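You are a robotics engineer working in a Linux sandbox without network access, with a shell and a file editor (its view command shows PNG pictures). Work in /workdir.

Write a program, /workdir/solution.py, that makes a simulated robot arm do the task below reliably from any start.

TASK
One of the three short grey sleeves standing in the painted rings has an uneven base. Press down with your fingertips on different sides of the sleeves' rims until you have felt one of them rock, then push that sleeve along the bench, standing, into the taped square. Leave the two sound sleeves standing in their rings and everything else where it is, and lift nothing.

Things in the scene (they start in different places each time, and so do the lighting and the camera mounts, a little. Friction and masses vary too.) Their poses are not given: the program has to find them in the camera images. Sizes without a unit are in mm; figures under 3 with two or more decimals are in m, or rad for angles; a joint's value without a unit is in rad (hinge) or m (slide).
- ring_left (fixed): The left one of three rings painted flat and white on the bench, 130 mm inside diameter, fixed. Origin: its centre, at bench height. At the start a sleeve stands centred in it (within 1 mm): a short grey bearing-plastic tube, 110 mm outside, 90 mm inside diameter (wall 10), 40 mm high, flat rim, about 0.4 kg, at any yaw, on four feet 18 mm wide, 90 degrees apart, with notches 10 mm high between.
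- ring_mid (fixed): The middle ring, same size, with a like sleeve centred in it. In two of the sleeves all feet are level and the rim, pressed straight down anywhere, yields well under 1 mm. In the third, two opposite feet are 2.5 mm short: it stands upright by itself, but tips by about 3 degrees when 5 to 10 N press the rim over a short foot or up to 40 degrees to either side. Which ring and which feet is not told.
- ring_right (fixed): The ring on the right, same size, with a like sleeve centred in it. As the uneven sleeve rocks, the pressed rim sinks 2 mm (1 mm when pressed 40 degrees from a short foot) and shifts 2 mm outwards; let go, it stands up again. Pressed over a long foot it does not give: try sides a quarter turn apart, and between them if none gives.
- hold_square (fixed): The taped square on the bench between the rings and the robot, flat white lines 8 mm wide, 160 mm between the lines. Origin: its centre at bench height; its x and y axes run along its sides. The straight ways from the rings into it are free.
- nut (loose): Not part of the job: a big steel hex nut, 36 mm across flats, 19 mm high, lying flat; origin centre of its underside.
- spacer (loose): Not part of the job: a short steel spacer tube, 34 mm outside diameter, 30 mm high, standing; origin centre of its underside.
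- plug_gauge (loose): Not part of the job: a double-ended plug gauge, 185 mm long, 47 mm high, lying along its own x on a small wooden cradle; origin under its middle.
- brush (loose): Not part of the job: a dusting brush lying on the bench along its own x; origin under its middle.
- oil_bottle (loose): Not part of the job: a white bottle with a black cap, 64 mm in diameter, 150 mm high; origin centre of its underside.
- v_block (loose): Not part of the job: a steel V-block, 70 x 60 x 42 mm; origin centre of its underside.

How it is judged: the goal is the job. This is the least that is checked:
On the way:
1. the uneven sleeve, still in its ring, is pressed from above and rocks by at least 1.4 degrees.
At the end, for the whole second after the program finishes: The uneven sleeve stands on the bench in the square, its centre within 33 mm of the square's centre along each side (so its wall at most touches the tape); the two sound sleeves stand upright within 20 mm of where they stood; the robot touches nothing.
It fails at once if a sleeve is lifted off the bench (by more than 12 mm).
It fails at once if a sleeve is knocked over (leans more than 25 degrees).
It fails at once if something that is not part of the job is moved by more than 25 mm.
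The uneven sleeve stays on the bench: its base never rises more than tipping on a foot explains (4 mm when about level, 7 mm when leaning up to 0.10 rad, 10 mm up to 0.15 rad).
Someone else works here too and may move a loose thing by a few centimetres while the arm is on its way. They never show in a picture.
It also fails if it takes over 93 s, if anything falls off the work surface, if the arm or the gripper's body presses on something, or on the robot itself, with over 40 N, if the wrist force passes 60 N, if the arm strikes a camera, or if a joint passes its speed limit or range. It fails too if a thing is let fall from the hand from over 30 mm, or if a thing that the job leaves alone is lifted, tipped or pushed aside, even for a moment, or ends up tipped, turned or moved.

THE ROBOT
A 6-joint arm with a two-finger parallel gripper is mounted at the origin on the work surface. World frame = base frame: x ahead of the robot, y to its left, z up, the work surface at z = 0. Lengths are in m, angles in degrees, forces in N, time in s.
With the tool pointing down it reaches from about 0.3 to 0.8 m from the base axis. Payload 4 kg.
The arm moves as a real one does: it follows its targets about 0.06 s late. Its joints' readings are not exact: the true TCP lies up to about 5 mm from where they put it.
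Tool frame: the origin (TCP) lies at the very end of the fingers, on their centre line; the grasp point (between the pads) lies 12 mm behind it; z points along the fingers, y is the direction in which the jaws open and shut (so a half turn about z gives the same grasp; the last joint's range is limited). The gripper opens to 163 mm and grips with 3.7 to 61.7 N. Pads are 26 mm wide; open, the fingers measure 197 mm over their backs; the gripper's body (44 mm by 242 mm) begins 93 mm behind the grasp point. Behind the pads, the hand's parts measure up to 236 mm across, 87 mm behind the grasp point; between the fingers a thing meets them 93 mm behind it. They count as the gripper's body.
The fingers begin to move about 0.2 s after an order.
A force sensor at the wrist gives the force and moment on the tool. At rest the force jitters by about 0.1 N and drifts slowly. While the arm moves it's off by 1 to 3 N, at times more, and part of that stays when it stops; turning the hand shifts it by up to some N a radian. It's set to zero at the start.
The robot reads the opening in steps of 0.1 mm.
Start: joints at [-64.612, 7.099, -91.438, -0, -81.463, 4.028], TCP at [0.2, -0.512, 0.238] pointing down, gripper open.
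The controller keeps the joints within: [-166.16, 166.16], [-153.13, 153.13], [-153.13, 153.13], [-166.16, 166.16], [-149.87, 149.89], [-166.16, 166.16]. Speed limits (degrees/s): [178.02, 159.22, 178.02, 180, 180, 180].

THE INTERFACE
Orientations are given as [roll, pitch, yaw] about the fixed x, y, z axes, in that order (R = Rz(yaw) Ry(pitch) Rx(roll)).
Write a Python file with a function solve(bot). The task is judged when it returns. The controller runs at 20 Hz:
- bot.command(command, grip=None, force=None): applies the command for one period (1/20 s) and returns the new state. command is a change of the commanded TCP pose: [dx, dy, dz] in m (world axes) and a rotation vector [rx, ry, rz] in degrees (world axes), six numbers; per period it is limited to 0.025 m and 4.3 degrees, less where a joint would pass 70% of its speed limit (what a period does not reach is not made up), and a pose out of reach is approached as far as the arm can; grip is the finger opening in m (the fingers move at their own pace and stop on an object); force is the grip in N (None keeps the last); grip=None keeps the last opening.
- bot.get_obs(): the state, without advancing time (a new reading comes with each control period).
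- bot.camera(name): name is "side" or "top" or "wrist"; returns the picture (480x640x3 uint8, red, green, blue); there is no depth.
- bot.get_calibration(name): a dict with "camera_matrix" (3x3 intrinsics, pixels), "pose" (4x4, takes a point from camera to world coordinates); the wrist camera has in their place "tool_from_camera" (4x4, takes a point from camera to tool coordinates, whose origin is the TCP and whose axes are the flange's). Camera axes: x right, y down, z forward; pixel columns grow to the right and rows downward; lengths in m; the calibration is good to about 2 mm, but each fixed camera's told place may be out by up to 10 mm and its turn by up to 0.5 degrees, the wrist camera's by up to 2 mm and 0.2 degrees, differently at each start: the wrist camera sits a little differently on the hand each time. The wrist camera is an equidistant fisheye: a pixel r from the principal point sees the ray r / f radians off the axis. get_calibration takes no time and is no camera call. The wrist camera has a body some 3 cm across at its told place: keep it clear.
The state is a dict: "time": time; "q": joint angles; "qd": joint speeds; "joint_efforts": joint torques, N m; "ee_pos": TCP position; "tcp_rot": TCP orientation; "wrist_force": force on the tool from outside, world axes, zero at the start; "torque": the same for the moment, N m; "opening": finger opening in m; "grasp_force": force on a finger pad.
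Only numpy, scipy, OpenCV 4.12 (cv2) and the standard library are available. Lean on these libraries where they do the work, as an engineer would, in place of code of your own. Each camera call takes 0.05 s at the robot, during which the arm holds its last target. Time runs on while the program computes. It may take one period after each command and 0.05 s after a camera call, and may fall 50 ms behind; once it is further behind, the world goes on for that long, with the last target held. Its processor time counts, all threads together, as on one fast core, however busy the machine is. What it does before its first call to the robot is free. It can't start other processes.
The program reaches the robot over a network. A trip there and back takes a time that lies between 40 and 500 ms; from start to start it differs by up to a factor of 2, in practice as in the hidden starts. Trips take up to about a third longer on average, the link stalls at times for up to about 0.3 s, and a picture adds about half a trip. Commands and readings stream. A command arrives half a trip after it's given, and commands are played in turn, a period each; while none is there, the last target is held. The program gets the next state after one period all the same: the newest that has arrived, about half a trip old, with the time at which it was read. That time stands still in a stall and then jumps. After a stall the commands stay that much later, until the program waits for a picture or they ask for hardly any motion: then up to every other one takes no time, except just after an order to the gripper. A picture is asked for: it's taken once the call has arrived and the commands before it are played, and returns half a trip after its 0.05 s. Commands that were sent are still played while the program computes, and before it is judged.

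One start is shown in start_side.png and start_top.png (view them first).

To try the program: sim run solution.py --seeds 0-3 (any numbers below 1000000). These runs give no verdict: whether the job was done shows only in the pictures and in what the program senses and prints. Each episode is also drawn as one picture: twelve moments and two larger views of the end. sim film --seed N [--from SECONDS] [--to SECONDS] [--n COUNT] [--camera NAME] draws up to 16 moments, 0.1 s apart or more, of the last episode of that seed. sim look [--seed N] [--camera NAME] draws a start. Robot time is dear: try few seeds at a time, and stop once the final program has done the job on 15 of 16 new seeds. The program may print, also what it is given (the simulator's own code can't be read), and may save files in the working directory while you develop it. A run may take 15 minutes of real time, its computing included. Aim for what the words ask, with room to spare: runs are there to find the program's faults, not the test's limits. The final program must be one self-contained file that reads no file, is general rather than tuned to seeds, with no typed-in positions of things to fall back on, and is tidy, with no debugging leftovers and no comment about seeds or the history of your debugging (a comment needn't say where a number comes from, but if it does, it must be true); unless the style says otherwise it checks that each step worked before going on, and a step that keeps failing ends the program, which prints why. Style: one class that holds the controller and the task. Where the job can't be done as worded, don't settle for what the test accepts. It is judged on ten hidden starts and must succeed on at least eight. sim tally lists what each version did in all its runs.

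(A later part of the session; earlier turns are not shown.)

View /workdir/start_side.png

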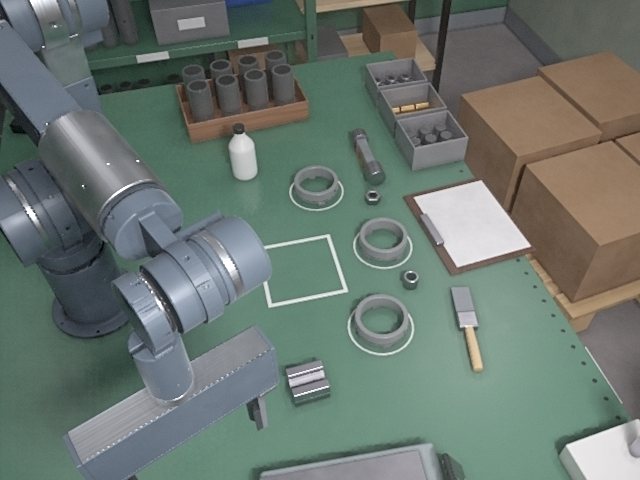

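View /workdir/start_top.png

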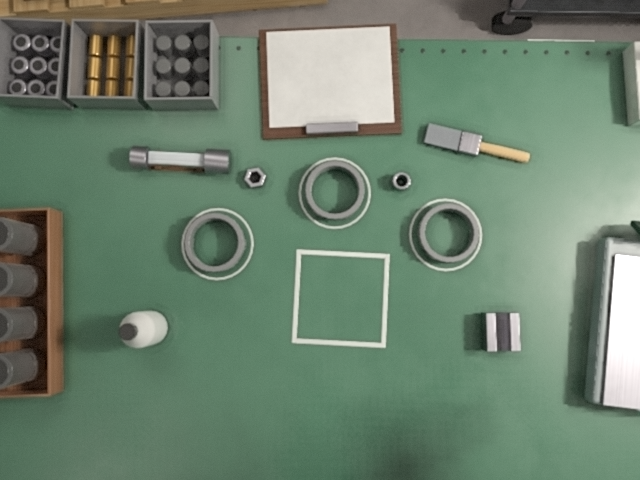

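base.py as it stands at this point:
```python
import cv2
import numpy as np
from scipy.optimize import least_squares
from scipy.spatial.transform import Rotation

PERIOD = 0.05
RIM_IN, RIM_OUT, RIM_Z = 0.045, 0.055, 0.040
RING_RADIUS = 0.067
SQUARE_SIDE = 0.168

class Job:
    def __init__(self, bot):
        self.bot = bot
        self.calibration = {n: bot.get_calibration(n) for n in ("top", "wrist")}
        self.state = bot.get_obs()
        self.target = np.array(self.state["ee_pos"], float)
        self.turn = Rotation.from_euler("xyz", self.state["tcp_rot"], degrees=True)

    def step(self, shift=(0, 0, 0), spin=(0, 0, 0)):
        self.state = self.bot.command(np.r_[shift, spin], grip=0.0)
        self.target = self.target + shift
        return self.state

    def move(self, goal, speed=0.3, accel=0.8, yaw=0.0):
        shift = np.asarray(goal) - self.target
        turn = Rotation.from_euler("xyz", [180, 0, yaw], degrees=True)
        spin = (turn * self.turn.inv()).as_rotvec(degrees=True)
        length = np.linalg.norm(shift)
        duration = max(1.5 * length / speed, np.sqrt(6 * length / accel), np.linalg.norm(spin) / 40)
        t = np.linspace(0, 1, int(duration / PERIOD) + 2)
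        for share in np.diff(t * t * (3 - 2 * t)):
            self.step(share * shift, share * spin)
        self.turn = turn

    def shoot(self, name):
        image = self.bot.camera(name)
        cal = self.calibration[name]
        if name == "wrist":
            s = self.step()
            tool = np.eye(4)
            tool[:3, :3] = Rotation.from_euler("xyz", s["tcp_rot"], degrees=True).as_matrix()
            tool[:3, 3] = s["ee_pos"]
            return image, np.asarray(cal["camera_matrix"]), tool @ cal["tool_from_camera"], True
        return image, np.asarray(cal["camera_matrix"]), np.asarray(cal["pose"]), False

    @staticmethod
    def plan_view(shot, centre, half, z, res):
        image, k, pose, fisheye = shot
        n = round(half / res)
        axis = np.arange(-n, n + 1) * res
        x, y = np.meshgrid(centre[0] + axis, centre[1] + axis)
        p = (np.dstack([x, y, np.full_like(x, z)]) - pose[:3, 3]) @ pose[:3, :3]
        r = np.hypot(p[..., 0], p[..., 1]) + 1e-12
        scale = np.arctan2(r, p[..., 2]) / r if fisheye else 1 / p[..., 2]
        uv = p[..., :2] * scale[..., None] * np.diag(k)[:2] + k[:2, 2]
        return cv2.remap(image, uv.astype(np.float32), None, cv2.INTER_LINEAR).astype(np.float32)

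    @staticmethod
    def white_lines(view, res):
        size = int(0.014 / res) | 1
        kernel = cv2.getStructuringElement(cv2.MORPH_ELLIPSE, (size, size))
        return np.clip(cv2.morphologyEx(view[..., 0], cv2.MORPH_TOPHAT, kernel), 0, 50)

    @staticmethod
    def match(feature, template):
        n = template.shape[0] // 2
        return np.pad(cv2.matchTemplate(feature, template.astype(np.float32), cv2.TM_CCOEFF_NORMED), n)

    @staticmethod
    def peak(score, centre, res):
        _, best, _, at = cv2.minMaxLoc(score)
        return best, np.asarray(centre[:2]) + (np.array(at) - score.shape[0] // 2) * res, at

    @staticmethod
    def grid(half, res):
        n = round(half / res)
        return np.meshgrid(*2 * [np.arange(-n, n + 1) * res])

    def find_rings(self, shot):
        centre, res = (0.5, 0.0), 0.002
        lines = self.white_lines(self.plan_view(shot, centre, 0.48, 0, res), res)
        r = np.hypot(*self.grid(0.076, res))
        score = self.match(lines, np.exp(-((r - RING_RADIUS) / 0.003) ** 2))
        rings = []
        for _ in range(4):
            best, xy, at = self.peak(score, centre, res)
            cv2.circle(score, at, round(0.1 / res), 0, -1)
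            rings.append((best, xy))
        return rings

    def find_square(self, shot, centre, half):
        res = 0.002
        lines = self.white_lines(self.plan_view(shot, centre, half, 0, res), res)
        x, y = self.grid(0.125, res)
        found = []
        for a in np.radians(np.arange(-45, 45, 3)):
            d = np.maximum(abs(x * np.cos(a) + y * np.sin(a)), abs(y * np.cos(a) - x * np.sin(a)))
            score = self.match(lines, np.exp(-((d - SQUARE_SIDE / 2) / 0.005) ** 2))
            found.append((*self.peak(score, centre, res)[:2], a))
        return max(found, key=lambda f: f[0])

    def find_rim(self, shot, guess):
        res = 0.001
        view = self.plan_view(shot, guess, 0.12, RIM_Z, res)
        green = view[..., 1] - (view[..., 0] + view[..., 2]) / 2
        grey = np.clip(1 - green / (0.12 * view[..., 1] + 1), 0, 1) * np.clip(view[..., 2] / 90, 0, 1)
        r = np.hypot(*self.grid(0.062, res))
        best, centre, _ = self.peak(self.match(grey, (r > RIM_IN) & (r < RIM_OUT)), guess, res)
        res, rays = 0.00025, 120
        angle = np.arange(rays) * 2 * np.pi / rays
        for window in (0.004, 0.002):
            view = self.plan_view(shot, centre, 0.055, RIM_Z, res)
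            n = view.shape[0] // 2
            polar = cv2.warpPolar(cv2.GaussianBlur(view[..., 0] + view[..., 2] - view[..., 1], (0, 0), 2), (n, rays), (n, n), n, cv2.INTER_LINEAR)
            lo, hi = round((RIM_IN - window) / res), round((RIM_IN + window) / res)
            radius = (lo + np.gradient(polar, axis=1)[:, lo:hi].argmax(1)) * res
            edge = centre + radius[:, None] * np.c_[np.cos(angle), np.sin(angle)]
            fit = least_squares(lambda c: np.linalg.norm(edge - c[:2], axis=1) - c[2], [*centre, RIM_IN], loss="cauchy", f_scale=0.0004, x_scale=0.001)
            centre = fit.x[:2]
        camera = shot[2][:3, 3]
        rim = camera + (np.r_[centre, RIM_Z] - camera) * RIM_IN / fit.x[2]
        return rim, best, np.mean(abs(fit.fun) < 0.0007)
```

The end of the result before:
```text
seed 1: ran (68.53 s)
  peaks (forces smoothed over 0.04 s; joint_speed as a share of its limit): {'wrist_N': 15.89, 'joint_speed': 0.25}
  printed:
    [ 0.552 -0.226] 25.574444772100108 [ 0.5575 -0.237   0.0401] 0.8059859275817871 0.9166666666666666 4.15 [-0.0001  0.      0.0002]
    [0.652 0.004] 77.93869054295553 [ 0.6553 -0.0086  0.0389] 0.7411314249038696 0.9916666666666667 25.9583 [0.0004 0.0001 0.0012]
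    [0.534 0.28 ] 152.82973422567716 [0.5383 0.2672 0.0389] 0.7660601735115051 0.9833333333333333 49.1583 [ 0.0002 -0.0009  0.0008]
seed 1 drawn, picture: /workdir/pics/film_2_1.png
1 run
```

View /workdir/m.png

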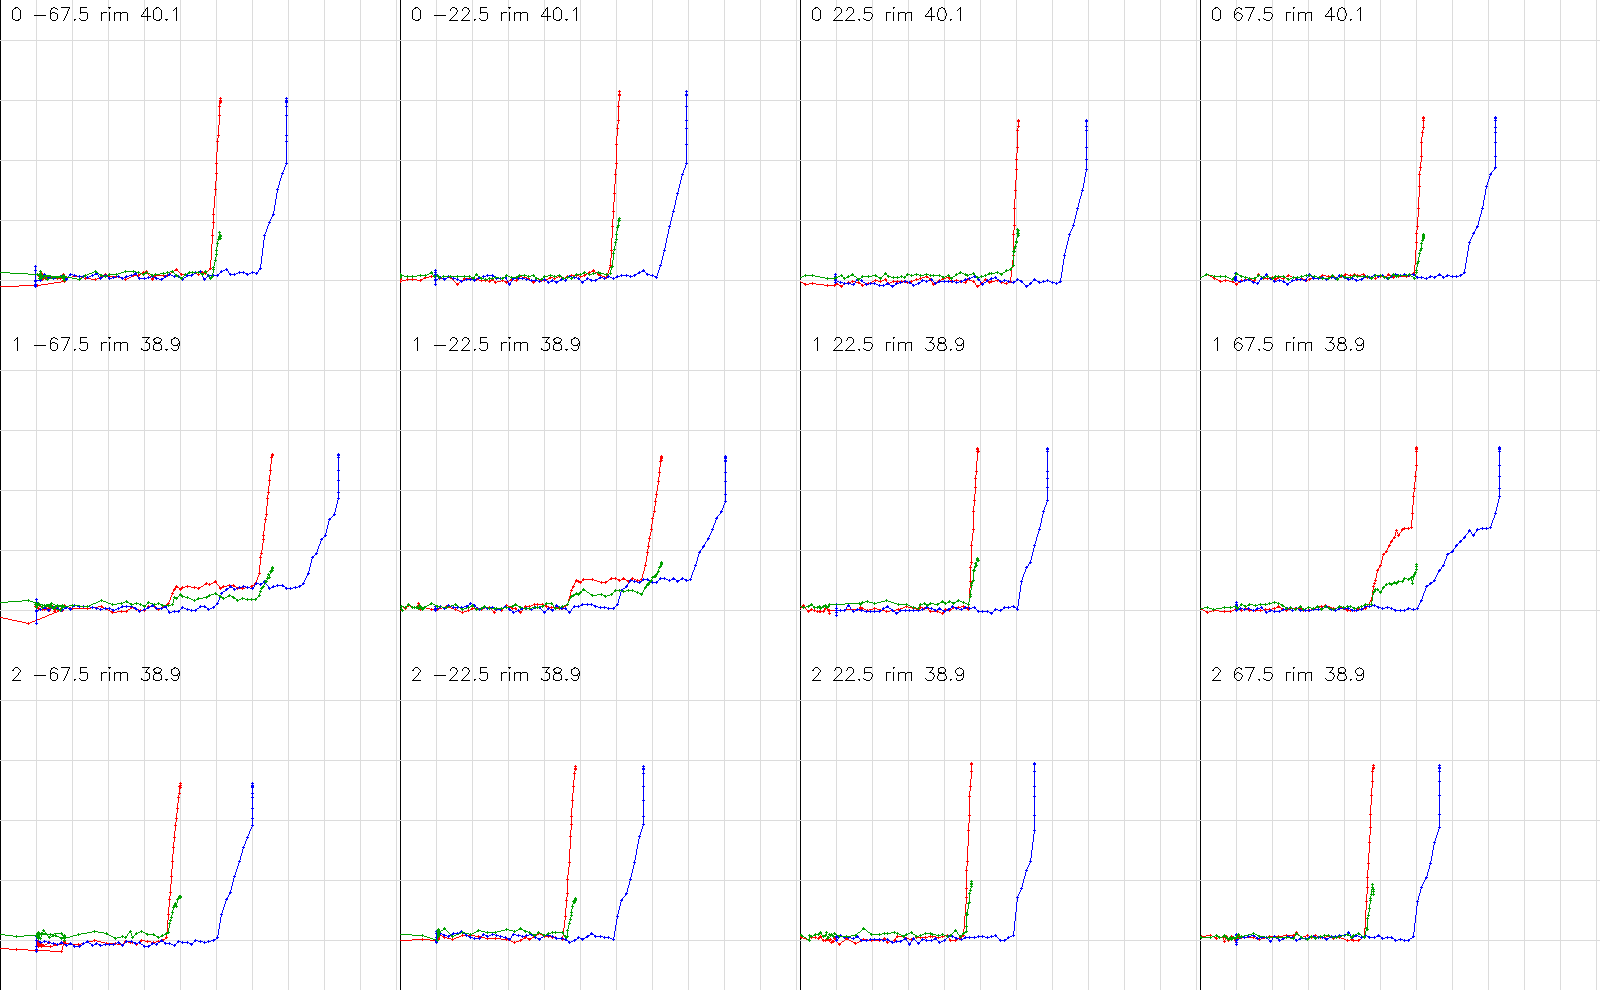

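```bash
cd /workdir; cat > solution.py <<'E'
"""Find the sleeve that rocks by pressing on the rims, then push it into the taped square.

The top camera gives the layout and the wrist camera the exact places. The fingers stay
shut throughout. The long axis of the hand is kept along the free way from the sleeve to
the square, so that the hand's body stays clear of the things around.
"""
import cv2
import numpy as np
from scipy.optimize import least_squares
from scipy.spatial.transform import Rotation

PERIOD = 0.05
ATTEMPTS = 3

# Scene and hand, m
BENCH_CENTRE, BENCH_HALF = (0.5, 0.0), 0.48   # part of the bench that is searched
RING_RADIUS = 0.067                           # middle of the painted line
SQUARE_SIDE = 0.168                           # between the middles of the tapes
RIM_IN, RIM_OUT, RIM_Z = 0.045, 0.055, 0.040
TIP_HALF = np.array([0.013, 0.0155])          # shut fingertips along tool x and y

# Looking
LOOK_BACK = 0.06                              # puts the wrist camera nearly over the spot
SLEEVE_LOOK_Z, SQUARE_LOOK_Z, SURVEY_Z = 0.075, 0.13, 0.20

# Pressing; the sides are in degrees from the way to the square
FIRST_SIDES, SIDES_BETWEEN = (-45, 45), (0, 90)
PRESS_RADIUS = 0.047                          # the fingertips reach in over the rim to here
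PRESS_SPEED = 0.003
PRESS_LEAD = 0.0017                           # bounds the force however late the readings are
TOUCH_FORCE, PRESS_FORCE = 0.8, 8.5
DOUBTFUL_GIVE, ROCKING_GIVE = 0.0006, 0.0013

# Pushing
PUSH_DEPTH = 0.022                            # fingertips below the rim
PUSH_SPEED = 0.07
PUSH_FORCE_LIMIT = 15.0
GOAL_TOLERANCE = 0.015


class SleeveSorter:
    """Controller and task."""

    def __init__(self, bot):
        self.bot = bot
        self.calibration = {name: bot.get_calibration(name) for name in ("top", "wrist")}
        self.state = bot.get_obs()
        self.target = np.array(self.state["ee_pos"], float)
        self.attitude = Rotation.from_euler("xyz", self.state["tcp_rot"], degrees=True)

    def say(self, text):
        print(f"[{self.state['time']:5.1f} s] {text}")

    # ---- task

    def run(self):
        try:
            sleeves, square = self.survey()
            self.deliver(self.find_uneven(sleeves, square), square)
        except RuntimeError as error:
            self.say(f"stopped: {error}")
            self.rise()

    def survey(self):
        """Return the ring centres from right to left and the centre of the square."""
        for _ in range(ATTEMPTS):
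            shot = self.shoot("top")
            rings = self.find_rings(shot)
            square = self.find_square(shot, BENCH_CENTRE, BENCH_HALF)
            if rings is not None and square is not None:
                break
        else:
            raise RuntimeError("the top camera does not show three rings and the square")
        for _ in range(ATTEMPTS):
            found = self.find_square(self.look(square, SURVEY_Z, 0.0), square, 0.18)
            if found is not None:
                break
        else:
            raise RuntimeError("the wrist camera does not show the square")
        if self.state["opening"] > 0.003:
            raise RuntimeError("the fingers did not shut")
        camera_error = found[0] - square
        return [ring + camera_error for ring in rings], found[0]

    def find_uneven(self, sleeves, square):
        """Press on the rims until a sleeve has rocked; return where it stands."""
        for sides in (FIRST_SIDES, SIDES_BETWEEN):
            for index, name in enumerate(("right", "middle", "left")):
                sleeves[index] = self.locate_sleeve(sleeves[index], square)
                self.say(f"feeling the {name} sleeve")
                give = self.feel(sleeves[index], square, sides)
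                if sides == FIRST_SIDES and DOUBTFUL_GIVE < give < ROCKING_GIVE:
                    give = self.feel(sleeves[index], square, SIDES_BETWEEN)
                if give >= ROCKING_GIVE:
                    self.say(f"the {name} sleeve rocks")
                    return sleeves[index]
        raise RuntimeError("none of the sleeves rocked")

    def feel(self, rim, square, sides):
        """Return the most the rim gives on these sides; rocking counts only if it repeats."""
        most = 0.0
        for side in sides:
            give = self.press_side(rim, square, side)
            if give >= ROCKING_GIVE:
                give = min(give, self.press_side(rim, square, side))
            most = max(most, give)
            if most >= ROCKING_GIVE:
                break
        return most

    def press_side(self, rim, square, side):
        """Press one side of the rim and return its give. Updates rim if it has to look again."""
        for _ in range(ATTEMPTS):
            way = (square - rim[:2]) / np.linalg.norm(square - rim[:2])
            axes = np.array([[-way[1], way[0]], way])
            outward = np.array([np.sin(np.radians(side)), np.cos(np.radians(side))])
            # The hand stands outside the sleeve, so that only a corner or edge meets the rim.
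            offset = PRESS_RADIUS * outward + TIP_HALF * np.sign(outward.round(3))
            spot = rim[:2] + offset @ axes
            self.move([*spot, rim[2] + 0.012])
            self.move([*spot, rim[2] + 0.005])
            give = self.press(floor=rim[2] - 0.009)
            self.move([*spot, rim[2] + 0.012])
            if give is not None:
                self.say(f"  side {side:+d} deg gives {give * 1000:.1f} mm")
                return give
            self.say(f"  side {side:+d} deg: no clean press, looking again")
            rim[:] = self.locate_sleeve(rim, square)
        raise RuntimeError("the fingertips keep missing the rim")

    def press(self, floor):
        """Press straight down; return the travel from first touch to full force, or None."""
        self.settle()
        slack = self.state["ee_pos"][2] - self.target[2]
        heights, forces = [], []
        for _ in range(round(10 / PERIOD)):
            lead = self.state["ee_pos"][2] - slack - self.target[2]
            self.step([0, 0, -np.clip(PRESS_LEAD - lead, 1e-5, PRESS_SPEED * PERIOD)])
            heights.append(self.state["ee_pos"][2])
            forces.append(self.state["wrist_force"][2])
            if forces[-1] - forces[0] > PRESS_FORCE:
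                break
            if heights[-1] < floor:
                return None
        else:
            return None
        heights, forces = np.array(heights), np.array(forces)
        in_air = heights > heights[0] - 0.0015
        if in_air[-1]:
            return None
        free = np.flatnonzero(forces - np.median(forces[in_air]) < TOUCH_FORCE)
        return heights[free[-1] + 1] - heights[-1]

    def deliver(self, rim, square):
        """Push the sleeve into the square and check by sight that it stands there."""
        rim = self.locate_sleeve(rim, square)
        yaw = self.yaw_along(square - rim[:2])
        for _ in range(ATTEMPTS):
            rim[:2] = self.push(rim, square)
            for _ in range(ATTEMPTS):
                shot = self.look(rim, SQUARE_LOOK_Z, yaw)
                seen, marks = self.find_rim(shot, rim), self.find_square(shot, square, 0.16)
                if seen is not None and marks is not None:
                    break
            else:
                raise RuntimeError("cannot see the sleeve and the square after the push")
            rim, square = seen, marks[0]
            miss = np.linalg.norm(rim[:2] - square)
            self.say(f"the sleeve stands {miss * 1000:.0f} mm from the centre of the square")
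            if miss < GOAL_TOLERANCE:
                return
        raise RuntimeError("the sleeve does not end up in the middle of the square")

    def push(self, rim, goal):
        """Push on the wall from inside the bore; return where the sleeve should now be."""
        way = (goal - rim[:2]) / np.linalg.norm(goal - rim[:2])
        reach = np.sqrt(RIM_IN ** 2 - TIP_HALF[0] ** 2) - TIP_HALF[1]
        z = rim[2] - PUSH_DEPTH
        self.move([*rim[:2], SLEEVE_LOOK_Z])
        self.settle()
        if not self.move([*rim[:2], z], speed=0.05, force_limit=PUSH_FORCE_LIMIT):
            self.say("the fingers met something on the way into the bore")
            self.rise()
            return rim[:2]
        if not self.move([*(goal + reach * way), z], speed=PUSH_SPEED, force_limit=PUSH_FORCE_LIMIT):
            self.say("the push was blocked")
        centre = self.target[:2] - reach * way
        self.move([*(centre + reach / 2 * way), z])
        self.rise()
        return centre

    def locate_sleeve(self, guess, square):
        """Look at a sleeve from close by; return the centre of its rim."""
        yaw = self.yaw_along(square - guess[:2])
        for attempt in range(ATTEMPTS):
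            rim = self.find_rim(self.look(guess, SLEEVE_LOOK_Z + 0.03 * attempt, yaw), guess)
            if rim is not None:
                return rim
        raise RuntimeError("the wrist camera does not show the sleeve")

    # ---- motion

    @staticmethod
    def yaw_along(way):
        """Yaw within a quarter turn of zero that lays the hand's long axis along way."""
        return np.degrees(np.arctan2(way[1], way[0])) % 180 - 90

    def step(self, shift=(0, 0, 0), spin=(0, 0, 0)):
        self.state = self.bot.command(np.r_[shift, spin], grip=0.0)
        self.target = self.target + shift

    def move(self, goal, yaw=None, speed=0.35, force_limit=np.inf):
        """Move smoothly in a straight line; return False if the force limit cut it short."""
        shift, spin = np.asarray(goal) - self.target, np.zeros(3)
        if yaw is not None:
            attitude = Rotation.from_euler("xyz", [180, 0, yaw], degrees=True)
            spin = (attitude * self.attitude.inv()).as_rotvec(degrees=True)
            self.attitude = attitude
        length = np.linalg.norm(shift)
        duration = max(1.5 * length / speed, np.sqrt(8 * length), np.linalg.norm(spin) / 50)
        t = np.linspace(0, 1, int(duration / PERIOD) + 2)
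        rest = np.array(self.state["wrist_force"])
        for share in np.diff(t * t * (3 - 2 * t)):
            self.step(share * shift, share * spin)
            if np.linalg.norm(self.state["wrist_force"] - rest) > force_limit:
                return False
        return True

    def rise(self):
        if self.target[2] < SLEEVE_LOOK_Z:
            self.move([*self.target[:2], SLEEVE_LOOK_Z])

    def settle(self):
        """Wait until the readings show the arm at rest at its target."""
        calm = 0
        for _ in range(round(4 / PERIOD)):
            before = self.state["time"]
            self.step()
            there = np.linalg.norm(self.state["ee_pos"] - self.target) < 0.003
            if not there or np.abs(self.state["qd"]).max() > 0.6:
                calm = 0
            elif self.state["time"] > before:
                calm += 1
            if calm >= 3:
                return
        raise RuntimeError("the arm does not come to rest at its target")

    # ---- vision

    def look(self, spot, z, yaw):
        """Bring the wrist camera over spot and take a picture."""
        back = LOOK_BACK * np.array([np.cos(np.radians(yaw)), np.sin(np.radians(yaw))])
        self.rise()
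        self.move([*(spot[:2] - back), z], yaw)
        self.settle()
        return self.shoot("wrist")

    def shoot(self, name):
        """Return a shot: picture, camera matrix, camera pose and whether it is a fisheye."""
        image, calibration = self.bot.camera(name), self.calibration[name]
        matrix = np.asarray(calibration["camera_matrix"])
        if name != "wrist":
            return image, matrix, np.asarray(calibration["pose"]), False
        self.state = self.bot.get_obs()
        tool = np.eye(4)
        tool[:3, :3] = Rotation.from_euler("xyz", self.state["tcp_rot"], degrees=True).as_matrix()
        tool[:3, 3] = self.state["ee_pos"]
        return image, matrix, tool @ calibration["tool_from_camera"], True

    @staticmethod
    def grid(half, res):
        n = round(half / res)
        axis = np.arange(-n, n + 1) * res
        return np.meshgrid(axis, axis)

    def plan_view(self, shot, centre, half, z, res):
        """Redraw a shot on the level plane at height z: columns along x, rows along y."""
        image, matrix, pose, fisheye = shot
        x, y = self.grid(half, res)
        world = np.dstack([centre[0] + x, centre[1] + y, np.full_like(x, z)])
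        ray = (world - pose[:3, 3]) @ pose[:3, :3]
        off_axis = np.hypot(ray[..., 0], ray[..., 1]) + 1e-12
        scale = np.arctan2(off_axis, ray[..., 2]) / off_axis if fisheye else 1 / ray[..., 2]
        pixels = ray[..., :2] * scale[..., None] * np.diag(matrix)[:2] + matrix[:2, 2]
        return cv2.remap(image, pixels.astype(np.float32), None, cv2.INTER_LINEAR).astype(np.float32)

    def white_lines(self, shot, centre, half, res):
        """Plan view of the thin bright lines on the bench."""
        size = int(0.014 / res) | 1
        kernel = cv2.getStructuringElement(cv2.MORPH_ELLIPSE, (size, size))
        red = self.plan_view(shot, centre, half, 0.0, res)[..., 0]
        return np.clip(cv2.morphologyEx(red, cv2.MORPH_TOPHAT, kernel), 0, 50)

    @staticmethod
    def best_matches(view, template, centre, res, count=1):
        """Return (score, world xy) of the best, well separated places of template in view."""
        scores = cv2.matchTemplate(view, template.astype(np.float32), cv2.TM_CCOEFF_NORMED)
        matches = []
        for _ in range(count):
            _, score, _, at = cv2.minMaxLoc(scores)
            matches.append((score, centre[:2] + (np.array(at) - len(scores) // 2) * res))
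            cv2.circle(scores, at, round(2 * RIM_OUT / res), 0, -1)
        return matches

    def find_rings(self, shot):
        """Return the three ring centres from right to left, or None."""
        res = 0.002
        lines = self.white_lines(shot, BENCH_CENTRE, BENCH_HALF, res)
        template = np.exp(-((np.hypot(*self.grid(0.076, res)) - RING_RADIUS) / 0.003) ** 2)
        matches = self.best_matches(lines, template, BENCH_CENTRE, res, count=3)
        if matches[-1][0] < 0.35:
            return None
        return sorted((xy for _, xy in matches), key=lambda xy: xy[1])

    def find_square(self, shot, centre, half):
        """Return the centre of the taped square, or None."""
        res = 0.002
        lines = self.white_lines(shot, centre, half, res)
        x, y = self.grid(0.125, res)
        matches = []
        for angle in np.radians(np.arange(-45, 45, 3)):
            cos, sin = np.cos(angle), np.sin(angle)
            out = np.maximum(abs(x * cos + y * sin), abs(y * cos - x * sin))
            template = np.exp(-((out - SQUARE_SIDE / 2) / 0.005) ** 2)
            matches += self.best_matches(lines, template, centre, res)
        score, xy = max(matches, key=lambda match: match[0])
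        return xy if score > 0.35 else None

    def find_rim(self, shot, guess):
        """Return the centre (x, y, z) of the level rim near guess, or None."""
        res = 0.001
        red, green, blue = cv2.split(self.plan_view(shot, guess, 0.125, RIM_Z, res))
        tint = (green - (red + blue) / 2) / (0.12 * green + 1)
        grey = np.clip(1 - tint, 0, 1) * np.clip(blue / 90, 0, 1)
        radius = np.hypot(*self.grid(0.062, res))
        [(score, centre)] = self.best_matches(grey, (radius > RIM_IN) & (radius < RIM_OUT), guess, res)

        # Fit a circle to the inner edge, where the dark or green bore meets the light rim.
        res, rays = 0.00025, 120
        angle = np.arange(rays) * 2 * np.pi / rays
        for window in (0.004, 0.002):
            red, green, blue = cv2.split(self.plan_view(shot, centre, RIM_OUT, RIM_Z, res))
            n = len(red) // 2
            light = cv2.GaussianBlur(red + blue - green, (0, 0), 2)
            polar = cv2.warpPolar(light, (n, rays), (n, n), n, cv2.INTER_LINEAR)
            first, last = round((RIM_IN - window) / res), round((RIM_IN + window) / res)
            radius = (first + np.gradient(polar, axis=1)[:, first:last].argmax(axis=1)) * res
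            edge = centre + radius[:, None] * np.c_[np.cos(angle), np.sin(angle)]
            fit = least_squares(lambda c: np.linalg.norm(edge - c[:2], axis=1) - c[2],
                                [*centre, RIM_IN], loss="cauchy", f_scale=0.0004, x_scale=0.001)
            centre = fit.x[:2]

        # The circle's apparent size gives the rim's height in the arm's own readings.
        camera = shot[2][:3, 3]
        rim = camera + (np.r_[centre, RIM_Z] - camera) * RIM_IN / fit.x[2]
        on_circle = np.mean(abs(fit.fun) < 0.0007)
        return rim if score > 0.35 and on_circle > 0.5 and abs(rim[2] - RIM_Z) < 0.01 else None


def solve(bot):
    SleeveSorter(bot).run()
E
sed -i 's/camera_error = found\[0\] - square/camera_error = found - square/; s/for ring in rings\], found\[0\]/for ring in rings], found/; s/seen, marks\[0\]/seen, marks/' solution.py
cat > mkdbg.sh <<'E'
# instrumented copy of the solution: records states, shots and fit scores
python3 - <<'P'
s=open('solution.py').read()
s=s.replace("        return xy if score > 0.35","        print('   sq %.2f'%score,xy)\n        return xy if score > 0.35")
s=s.replace("        return rim if score >","        print('   rim %.2f %.2f'%(score,on_circle),rim.round(4),(rim[:2]-guess[:2]).round(4))\n        return rim if score >")
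s=s.replace("        heights, forces = np.array(heights), np.array(forces)\n","        heights, forces = np.array(heights), np.array(forces)\n        PR.append((heights,forces,floor))\n")
s=s.replace("        self.target = self.target + shift\n","        self.target = self.target + shift\n        ST.append([self.state['time'],*self.target,*self.state['ee_pos'],*self.state['wrist_force']])\n")
s=s.replace("        return self.shoot(\"wrist\")","        SH.append(self.shoot('wrist'));return SH[-1]")
s+='''
PR=[];ST=[];SH=[]
def solve(bot):
    import pickle
    j=SleeveSorter(bot);j.run()
    n='d/r_%d.pkl'%(abs(j.calibration['top']['pose'][0][3])*1e6);print(n)
    pickle.dump((PR,np.array(ST),SH),open(n,'wb'))
'''
open('dbg.py','w').write(s)
P
E
sh mkdbg.sh; sim run dbg.py --seeds 0-3
```

```text
seed 0: ran (61.38 s, 0.19 s of it while the program computed)
  peaks (forces smoothed over 0.04 s; joint_speed as a share of its limit): {'wrist_N': 17.19, 'joint_speed': 0.52}
  printed:
       sq 0.87 [0.454 0.054]
       sq 0.89 [0.444 0.054]
       rim 0.82 0.97 [ 0.5442 -0.2158  0.0392] [0.0022 0.0022]
    [  6.2 s] feeling the right sleeve
    [ 11.1 s]   side -45 deg gives 0.1 mm
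    [ 16.3 s]   side +45 deg gives 0.1 mm
       rim 0.81 0.99 [0.6379 0.0206 0.0386] [-0.0001  0.0006]
    [ 18.9 s] feeling the middle sleeve
    [ 23.5 s]   side -45 deg gives 0.0 mm
    [ 28.4 s]   side +45 deg gives 0.2 mm
       rim 0.82 1.00 [0.5432 0.2216 0.0394] [-0.0028 -0.0004]
    [ 32.1 s] feeling the left sleeve
    [ 37.1 s]   side -45 deg gives 0.5 mm
    [ 42.5 s]   side +45 deg gives 2.1 mm
    [ 47.2 s]   side +45 deg gives 2.3 mm
    [ 47.2 s] the left sleeve rocks
       rim 0.83 0.99 [0.5426 0.2243 0.0396] [-0.0006  0.0027]
       rim 0.89 1.00 [0.4416 0.0544 0.0401] [-0.0024  0.0004]
       sq 0.70 [0.444 0.054]
    [ 59.9 s] the sleeve stands 2 mm from the centre of the square
    d/r_450717.pkl
seed 1: ran (48.79 s, 0.21 s of it while the program computed)
  peaks (forces smoothed over 0.04 s; joint_speed as a share of its limit): {'wrist_N': 14.39, 'joint_speed': 0.32}
  printed:
       sq 0.93 [0.418 0.054]
       sq 0.92 [0.42  0.046]
       rim 0.81 0.98 [ 0.5571 -0.2368  0.0393] [ 0.0031 -0.0028]
    [  6.2 s] feeling the right sleeve
    [ 11.1 s]   side -45 deg gives 0.1 mm
    [ 16.2 s]   side +45 deg gives 0.1 mm
       rim 0.78 0.97 [ 0.6551 -0.0087  0.039 ] [ 0.0011 -0.0047]
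    [ 18.6 s] feeling the middle sleeve
    [ 23.5 s]   side -45 deg gives 0.2 mm
    [ 29.1 s]   side +45 deg gives 2.6 mm
    [ 33.8 s]   side +45 deg gives 2.7 mm
    [ 33.8 s] the middle sleeve rocks
       rim 0.77 1.00 [ 0.6588 -0.0063  0.0392] [0.0037 0.0023]
       rim 0.89 1.00 [0.4198 0.0446 0.0404] [-0.0002 -0.0014]
       sq 0.83 [0.422 0.042]
    [ 47.3 s] the sleeve stands 3 mm from the centre of the square
    d/r_428264.pkl
seed 2: ran (41.22 s, 0.13 s of it while the program computed)
  peaks (forces smoothed over 0.04 s; joint_speed as a share of its limit): {'wrist_N': 15.77, 'joint_speed': 0.3}
  printed:
       sq 0.91 [0.452 0.012]
       sq 0.90 [0.436 0.012]
       rim 0.79 1.00 [ 0.5189 -0.2632  0.0381] [0.0049 0.0028]
    [  5.9 s] feeling the right sleeve
    [ 10.2 s]   side -45 deg gives 0.0 mm
    [ 14.7 s]   side +45 deg gives 0.2 mm
       rim 0.81 1.00 [0.6408 0.0075 0.0391] [ 0.0048 -0.0005]
    [ 17.3 s] feeling the middle sleeve
    [ 22.7 s]   side -45 deg gives 2.0 mm
    [ 27.2 s]   side -45 deg gives 2.2 mm
    [ 27.2 s] the middle sleeve rocks
       rim 0.78 0.99 [0.6441 0.0059 0.0389] [ 0.0033 -0.0016]
       rim 0.89 1.00 [0.437  0.0101 0.0396] [ 0.001  -0.0019]
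       sq 0.72 [0.44 0.01]
    [ 39.8 s] the sleeve stands 3 mm from the centre of the square
    d/r_443199.pkl
seed 3: ran (59.49 s, 0.17 s of it while the program computed)
  peaks (forces smoothed over 0.04 s; joint_speed as a share of its limit): {'wrist_N': 17.06, 'joint_speed': 0.54}
  printed:
       sq 0.92 [ 0.428 -0.024]
       sq 0.91 [ 0.424 -0.014]
       rim 0.78 0.97 [ 0.5381 -0.2551  0.039 ] [0.0021 0.0009]
    [  5.6 s] feeling the right sleeve
    [ 10.5 s]   side -45 deg gives 0.1 mm
    [ 15.3 s]   side +45 deg gives 0.1 mm
       rim 0.80 0.98 [ 0.6497 -0.0211  0.0388] [-0.0003  0.0009]
    [ 17.9 s] feeling the middle sleeve
    [ 22.7 s]   side -45 deg gives 0.1 mm
    [ 27.4 s]   side +45 deg gives 0.1 mm
       rim 0.80 0.98 [0.5109 0.2185 0.0382] [-0.0011 -0.0015]
    [ 30.7 s] feeling the left sleeve
    [ 34.8 s]   side -45 deg gives 0.2 mm
    [ 39.9 s]   side +45 deg gives 2.5 mm
    [ 44.1 s]   side +45 deg gives 2.6 mm
    [ 44.1 s] the left sleeve rocks
       rim 0.79 1.00 [0.51   0.2225 0.0392] [-0.0008  0.004 ]
       rim 0.88 1.00 [ 0.4229 -0.0131  0.0394] [-0.0011  0.0009]
       sq 0.75 [ 0.424 -0.014]
    [ 58.1 s] the sleeve stands 1 mm from the centre of the square
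    d/r_455764.pkl
seed 0 drawn, picture: /workdir/pics/film_6_0.png
seed 1 drawn, picture: /workdir/pics/film_6_1.png
seed 2 drawn, picture: /workdir/pics/film_6_2.png
seed 3 drawn, picture: /workdir/pics/film_6_3.png
4 run
```

View /workdir/pics/film_6_0.png

```bash
cd /workdir; cat > pl2.py <<'E'
import pickle,numpy as np,cv2,sys
W,H=260,170
rows=[]
for fn in sys.argv[1:]:
    PR,ST,SH=pickle.load(open(fn,'rb'))
    im=np.full((H,W*7,3),255,np.uint8)
    for n,(h,f,fl) in enumerate(PR[:7]):
        p=im[:,W*n:W*n+W]
        for k in range(11):cv2.line(p,(k*25,0),(k*25,H),(220,220,220) if k else 0)
        for k in range(0,12,2):cv2.line(p,(0,H-20-k*14),(W,H-20-k*14),(220,220,220))
        pts=np.c_[(fl+.015-h)*25000,H-20-(f-f[0])*14].astype(int);cv2.polylines(p,[pts],False,(0,0,255))
        cv2.putText(p,f'{fn[4:-4]} {len(h)*.05:.1f}s',(5,15),0,.45,0)
    rows.append(im)
    # push trace
    m=ST[:,6]<.025
    t=ST[m,0];f=ST[m,7:10]-ST[m][0,7:10]
    p=np.full((H,W*7,3),255,np.uint8)
    for k in range(-6,7,2):cv2.line(p,(0,H//2-k*12),(W*7,H//2-k*12),(220,220,220) if k else 0)
    for y,c in((np.hypot(f[:,0],f[:,1]),(0,160,0)),(f[:,2],(255,0,0))):
        cv2.polylines(p,[np.c_[(t-t[0])*200,H//2-y*12].astype(int)],False,c)
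    rows.append(p)
cv2.imwrite('m.png',np.vstack(rows))
E
python3 pl2.py d/r_450717.pkl d/r_428264.pkl d/r_443199.pkl d/r_455764.pkl
```

View /workdir/m.png

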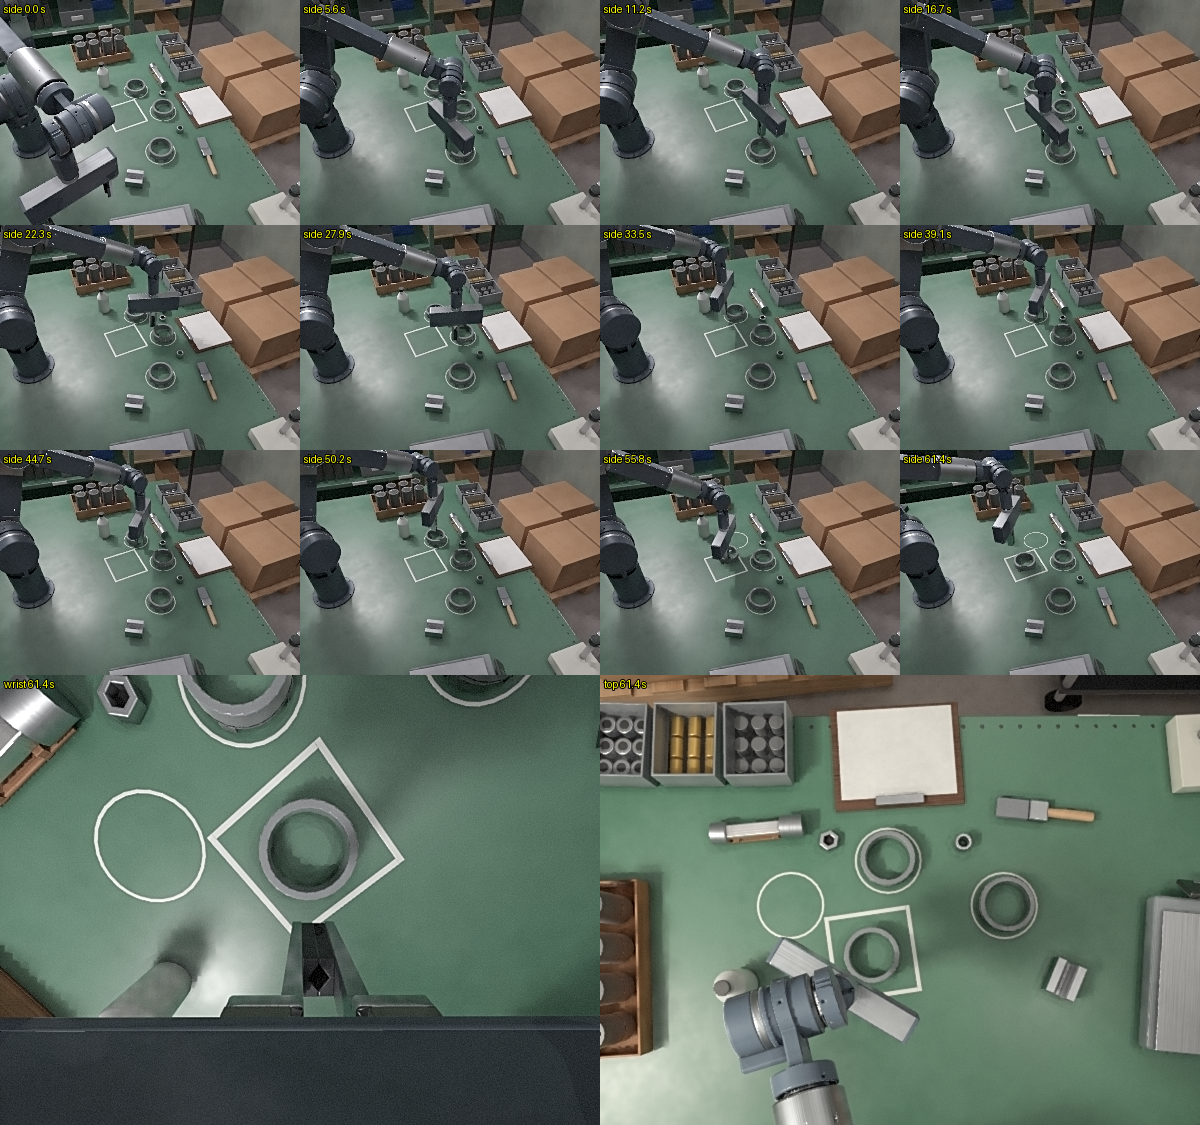

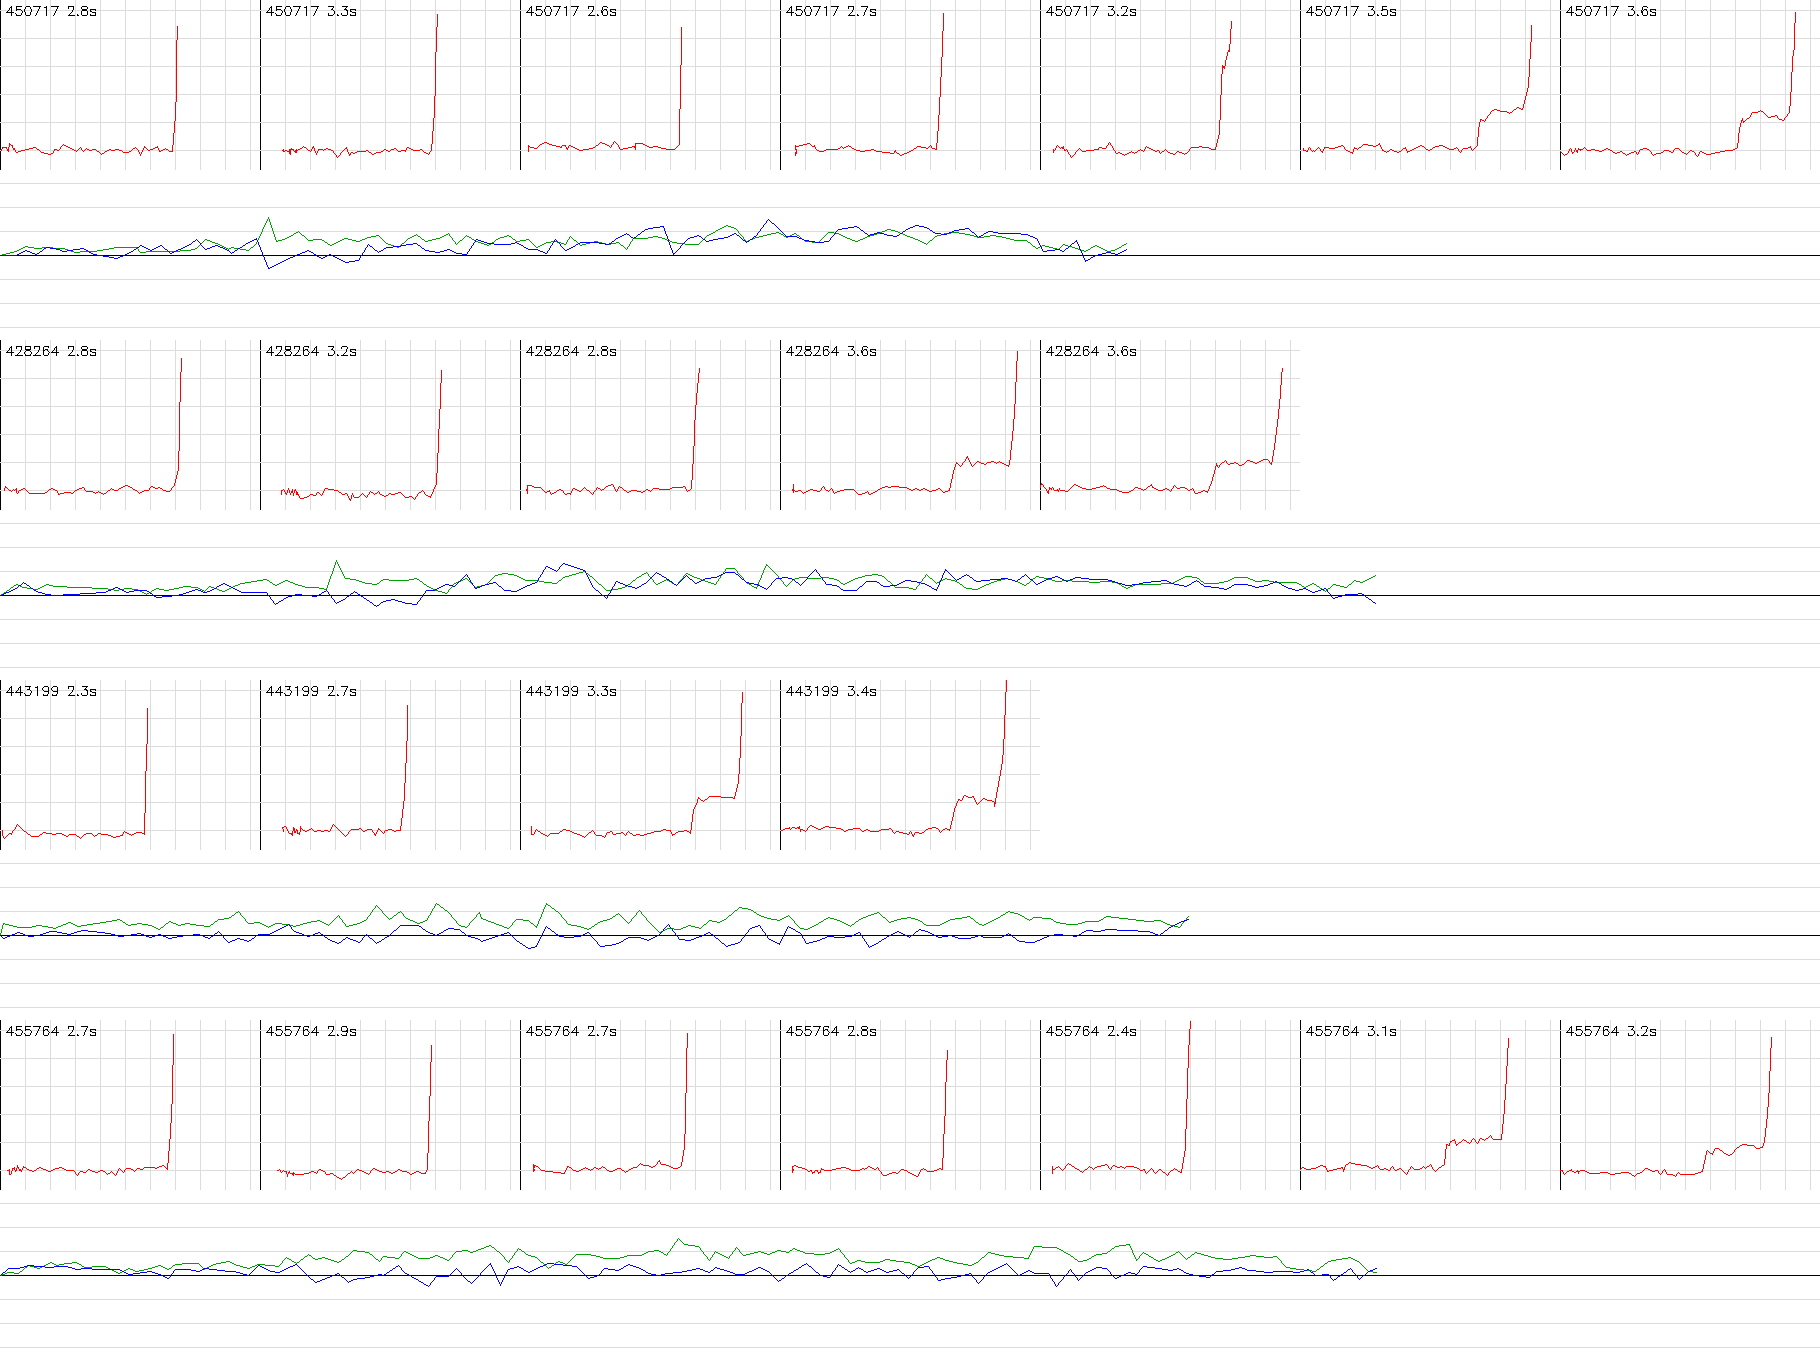

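```bash
cd /workdir; python3 - <<'E'
s=open('solution.py').read()
def rep(a,b):
    global s
    assert s.count(a)==1,a
    s=s.replace(a,b)
rep("PRESS_LEAD = 0.0017 ","PRESS_LEAD = 0.0014 ")
rep("0.8, 8.5","0.8, 7.5")
rep("PRESS_SPEED = 0.003\n","FIRST_HOVER, HOVER = 0.005, 0.003             # above a rim only seen, and once one was felt\nPRESS_SPEED = 0.003\n")
rep("""degrees=True)

    def say""","""degrees=True)
        self.hover = FIRST_HOVER   # where a press begins, above the rim as seen

    def say""")
rep("""rim[2] + 0.005])
            give = self.press(floor=rim[2] - 0.009)
            self.move([*spot, rim[2] + 0.012])
            if give is not None:
                self.say(f"  side {side:+d} deg gives {give * 1000:.1f} mm")
                return give
""","""rim[2] + self.hover])
            felt = self.press(floor=rim[2] - 0.009)
            self.move([*spot, rim[2] + 0.012])
            if felt is not None:
                touch, bottom = felt
                self.hover = touch - rim[2] + HOVER
                self.say(f"  side {side:+d} deg gives {(touch - bottom) * 1000:.1f} mm")
                return touch - bottom
            self.hover = FIRST_HOVER
""")
rep("return the travel from first touch to full force, or None.","return the heights of first touch and of full force, or None.")
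rep("""        in_air = heights > heights[0] - 0.0015
        if in_air[-1]:
            return None
        free = np.flatnonzero(forces - np.median(forces[in_air]) < TOUCH_FORCE)
        return heights[free[-1] + 1] - heights[-1]
""","""        in_air = heights > heights[0] - 0.0012
        if in_air[-1]:   # touched before the sensor's zero was known
            return None
        last_free = np.flatnonzero(forces[:-1] - np.median(forces[in_air]) < TOUCH_FORCE)[-1]
        clear, touch = heights[last_free:last_free + 2]
        if clear - touch > DOUBTFUL_GIVE:   # a stall of the link hid the touch
            return None
        return touch, heights[-1]
""")
rep("""            if forces[-1] - forces[0] > PRESS_FORCE:""","""            if forces[-1] - forces[0] > PRESS_FORCE:""")
rep('raise RuntimeError("the fingertips keep missing the rim")','raise RuntimeError("the fingertips keep failing to press the rim cleanly")')
open('solution.py','w').write(s)
import pickle,glob,numpy as np
for f in glob.glob('d/r_*.pkl'):
    ST=pickle.load(open(f,'rb'))[1];d=np.diff(ST[:,0]);print(f,(d>.14).sum(),(d>.24).sum(),d.max())
E
sh mkdbg.sh
# fallback test: between-sides first, ring guesses 35 mm off, first push aimed 25 mm off
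sed -e 's/^FIRST_SIDES, SIDES_BETWEEN = .*/FIRST_SIDES, SIDES_BETWEEN = (0, 90), (-45, 45)/' -e 's/ring + camera_error for/ring + camera_error + [-0.02, 0.028] for/' -e 's/rim\[:2\] = self.push(rim, square)/rim[:2] = self.push(rim, square + (np.array([0.025, 0.0]) if _ == 0 else 0))/' dbg.py > dbg2.py
sim run dbg2.py --seeds 4-5; sim run dbg.py --seeds 6-9
```

```text
d/r_455764.pkl 7 6 0.39999999999999947
d/r_428264.pkl 6 5 0.39170000000000016
d/r_443199.pkl 11 5 0.3167
d/r_450717.pkl 13 6 0.4084000000000003
seed 4: ran (62.02 s, 0.19 s of it while the program computed)
  peaks (forces smoothed over 0.04 s; joint_speed as a share of its limit): {'wrist_N': 14.24, 'joint_speed': 0.55}
  printed:
       sq 0.91 [0.432 0.066]
       sq 0.88 [0.434 0.068]
       rim 0.75 0.96 [ 0.5571 -0.2534  0.0377] [ 0.0271 -0.0294]
    [  5.8 s] feeling the right sleeve
    [  9.8 s]   side +0 deg gives 0.1 mm
    [ 13.8 s]   side +90 deg gives 0.1 mm
       rim 0.71 0.87 [0.6396 0.0097 0.0379] [ 0.0236 -0.0283]
    [ 16.4 s] feeling the middle sleeve
    [ 20.2 s]   side +0 deg gives 0.0 mm
    [ 23.9 s]   side +90 deg gives 0.1 mm
       rim 0.79 0.97 [0.5629 0.2386 0.0378] [ 0.0189 -0.0274]
    [ 27.1 s] feeling the left sleeve
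    [ 33.7 s]   side +0 deg gives 0.2 mm
    [ 38.1 s]   side +90 deg gives 1.9 mm
    [ 41.5 s]   side +90 deg gives 1.9 mm
    [ 41.5 s] the left sleeve rocks
       rim 0.80 0.95 [0.56   0.2394 0.0376] [-0.0029  0.0008]
       rim 0.81 1.00 [0.4608 0.066  0.0383] [ 0.0018 -0.002 ]
       sq 0.67 [0.434 0.068]
    [ 53.7 s] the sleeve stands 27 mm from the centre of the square
       rim 0.88 1.00 [0.4314 0.0663 0.0382] [-0.0026 -0.0017]
       sq 0.71 [0.434 0.068]
    [ 60.6 s] the sleeve stands 3 mm from the centre of the square
    d/r_430140.pkl
seed 5: ran (46.73 s, 0.24 s of it while the program computed)
  peaks (forces smoothed over 0.04 s; joint_speed as a share of its limit): {'wrist_N': 16.31, 'joint_speed': 0.3}
  printed:
       sq 0.93 [0.45  0.026]
       sq 0.90 [0.448 0.028]
       rim 0.74 1.00 [ 0.5348 -0.2631  0.0376] [ 0.0248 -0.0291]
    [  6.2 s] feeling the right sleeve
    [ 10.4 s]   side +0 deg gives 0.1 mm
    [ 14.7 s]   side +90 deg gives 0.1 mm
       rim 0.69 0.93 [ 0.6448 -0.0226  0.0376] [ 0.0228 -0.0266]
    [ 17.5 s] feeling the middle sleeve
    [ 22.4 s]   side +0 deg gives 2.0 mm
    [ 26.0 s]   side +0 deg gives 2.0 mm
    [ 26.0 s] the middle sleeve rocks
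       rim 0.79 0.99 [ 0.6487 -0.0241  0.0383] [ 0.0039 -0.0015]
       rim 0.82 1.00 [0.4744 0.0297 0.0389] [0.0014 0.0017]
       sq 0.79 [0.448 0.028]
    [ 38.3 s] the sleeve stands 26 mm from the centre of the square
       rim 0.88 1.00 [0.4481 0.027  0.0389] [ 0.0001 -0.001 ]
       sq 0.79 [0.448 0.028]
    [ 45.3 s] the sleeve stands 1 mm from the centre of the square
    d/r_440294.pkl
seed 4 drawn, picture: /workdir/pics/film_8_4.png
seed 5 drawn, picture: /workdir/pics/film_8_5.png
2 run
seed 6: ran (66.48 s, 0.19 s of it while the program computed)
  peaks (forces smoothed over 0.04 s; joint_speed as a share of its limit): {'wrist_N': 14.63, 'joint_speed': 0.54}
  printed:
       sq 0.93 [ 0.426 -0.076]
       sq 0.88 [ 0.424 -0.068]
       rim 0.84 0.94 [ 0.5493 -0.2439  0.0407] [0.0013 0.0001]
    [  5.4 s] feeling the right sleeve
    [ 11.0 s]   side -45 deg gives 0.1 mm
    [ 14.6 s]   side +45 deg gives 0.1 mm
       rim 0.84 0.97 [0.6441 0.0331 0.0403] [ 0.0021 -0.0009]
    [ 18.1 s] feeling the middle sleeve
    [ 24.7 s]   side -45 deg gives 0.1 mm
    [ 31.2 s]   side +45 deg gives 0.1 mm
       rim 0.85 0.88 [0.5377 0.2257 0.0399] [ 0.0017 -0.0023]
    [ 33.8 s] feeling the left sleeve
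    [ 44.7 s]   side -45 deg gives 2.6 mm
    [ 49.9 s]   side -45 deg gives 2.5 mm
    [ 49.9 s] the left sleeve rocks
       rim 0.84 0.91 [0.5418 0.2273 0.0411] [0.0041 0.0016]
       rim 0.90 0.95 [ 0.4225 -0.068   0.0414] [-0.0015 -0.    ]
       sq 0.73 [ 0.424 -0.068]
    [ 65.1 s] the sleeve stands 1 mm from the centre of the square
    d/r_465692.pkl
seed 7: ran (33.81 s, 0.2 s of it while the program computed)
  peaks (forces smoothed over 0.04 s; joint_speed as a share of its limit): {'wrist_N': 11.61, 'joint_speed': 0.3}
  printed:
       sq 0.91 [ 0.436 -0.034]
       sq 0.87 [ 0.434 -0.028]
       rim 0.80 1.00 [ 0.5089 -0.2087  0.0392] [-0.0011 -0.0007]
    [  5.2 s] feeling the right sleeve
    [ 10.0 s]   side -45 deg gives 0.4 mm
    [ 16.1 s]   side +45 deg gives 2.3 mm
    [ 20.1 s]   side +45 deg gives 2.5 mm
    [ 20.1 s] the right sleeve rocks
       rim 0.81 1.00 [ 0.5132 -0.2098  0.0397] [ 0.0043 -0.0011]
       rim 0.90 1.00 [ 0.4331 -0.0281  0.0399] [-0.0009 -0.0001]
       sq 0.71 [ 0.434 -0.028]
    [ 32.4 s] the sleeve stands 1 mm from the centre of the square
    d/r_424054.pkl
seed 8: ran (61.35 s, 0.14 s of it while the program computed)
  peaks (forces smoothed over 0.04 s; joint_speed as a share of its limit): {'wrist_N': 14.61, 'joint_speed': 0.55}
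  printed:
       sq 0.93 [ 0.438 -0.046]
       sq 0.91 [ 0.432 -0.038]
       rim 0.85 0.93 [ 0.5345 -0.2405  0.0391] [0.0045 0.0015]
    [  5.5 s] feeling the right sleeve
    [ 10.3 s]   side -45 deg gives 0.1 mm
    [ 15.5 s]   side +45 deg gives 0.1 mm
       rim 0.84 1.00 [0.6533 0.0267 0.0388] [0.0013 0.0027]
    [ 18.7 s] feeling the middle sleeve
    [ 23.3 s]   side -45 deg gives 0.1 mm
    [ 27.9 s]   side +45 deg gives 0.1 mm
       rim 0.86 1.00 [0.5252 0.2713 0.0394] [-0.0008 -0.0007]
    [ 30.7 s] feeling the left sleeve
    [ 35.6 s]   side -45 deg gives 0.3 mm
    [ 40.4 s]   side +45 deg gives 2.3 mm
    [ 44.5 s]   side +45 deg gives 2.3 mm
    [ 44.5 s] the left sleeve rocks
       rim 0.83 1.00 [0.5241 0.2753 0.0393] [-0.0011  0.004 ]
       rim 0.90 1.00 [ 0.4309 -0.0375  0.0399] [-0.0011  0.0005]
       sq 0.75 [ 0.434 -0.038]
    [ 59.9 s] the sleeve stands 3 mm from the centre of the square
    d/r_462205.pkl
seed 9: ran (71.51 s, 0.14 s of it while the program computed)
  peaks (forces smoothed over 0.04 s; joint_speed as a share of its limit): {'wrist_N': 15.8, 'joint_speed': 0.5}
  printed:
       sq 0.95 [0.446 0.002]
       sq 0.91 [0.432 0.   ]
       rim 0.81 1.00 [ 0.5607 -0.2027  0.0392] [0.0027 0.0013]
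    [  5.9 s] feeling the right sleeve
    [ 10.7 s]   side -45 deg gives 0.1 mm
    [ 22.0 s]   side +45 deg gives 0.1 mm
       rim 0.83 0.97 [0.6522 0.0169 0.0394] [0.0002 0.0029]
    [ 25.6 s] feeling the middle sleeve
    [ 30.5 s]   side -45 deg gives 0.1 mm
    [ 35.7 s]   side +45 deg gives 0.1 mm
       rim 0.82 0.92 [0.5583 0.2217 0.0402] [-0.0017 -0.0003]
    [ 38.5 s] feeling the left sleeve
    [ 44.7 s]   side -45 deg gives 0.1 mm
    [ 51.1 s]   side +45 deg gives 2.5 mm
    [ 56.1 s]   side +45 deg gives 2.6 mm
    [ 56.1 s] the left sleeve rocks
       rim 0.81 0.89 [0.5567 0.2252 0.04  ] [-0.0016  0.0035]
       rim 0.87 0.98 [ 0.4312 -0.0005  0.0404] [-0.0008 -0.0005]
       sq 0.78 [0.432 0.   ]
    [ 70.0 s] the sleeve stands 1 mm from the centre of the square
    d/r_443239.pkl
seed 6 drawn, picture: /workdir/pics/film_12_6.png
seed 7 drawn, picture: /workdir/pics/film_12_7.png
seed 8 drawn, picture: /workdir/pics/film_12_8.png
seed 9 drawn, picture: /workdir/pics/film_12_9.png
4 run
```

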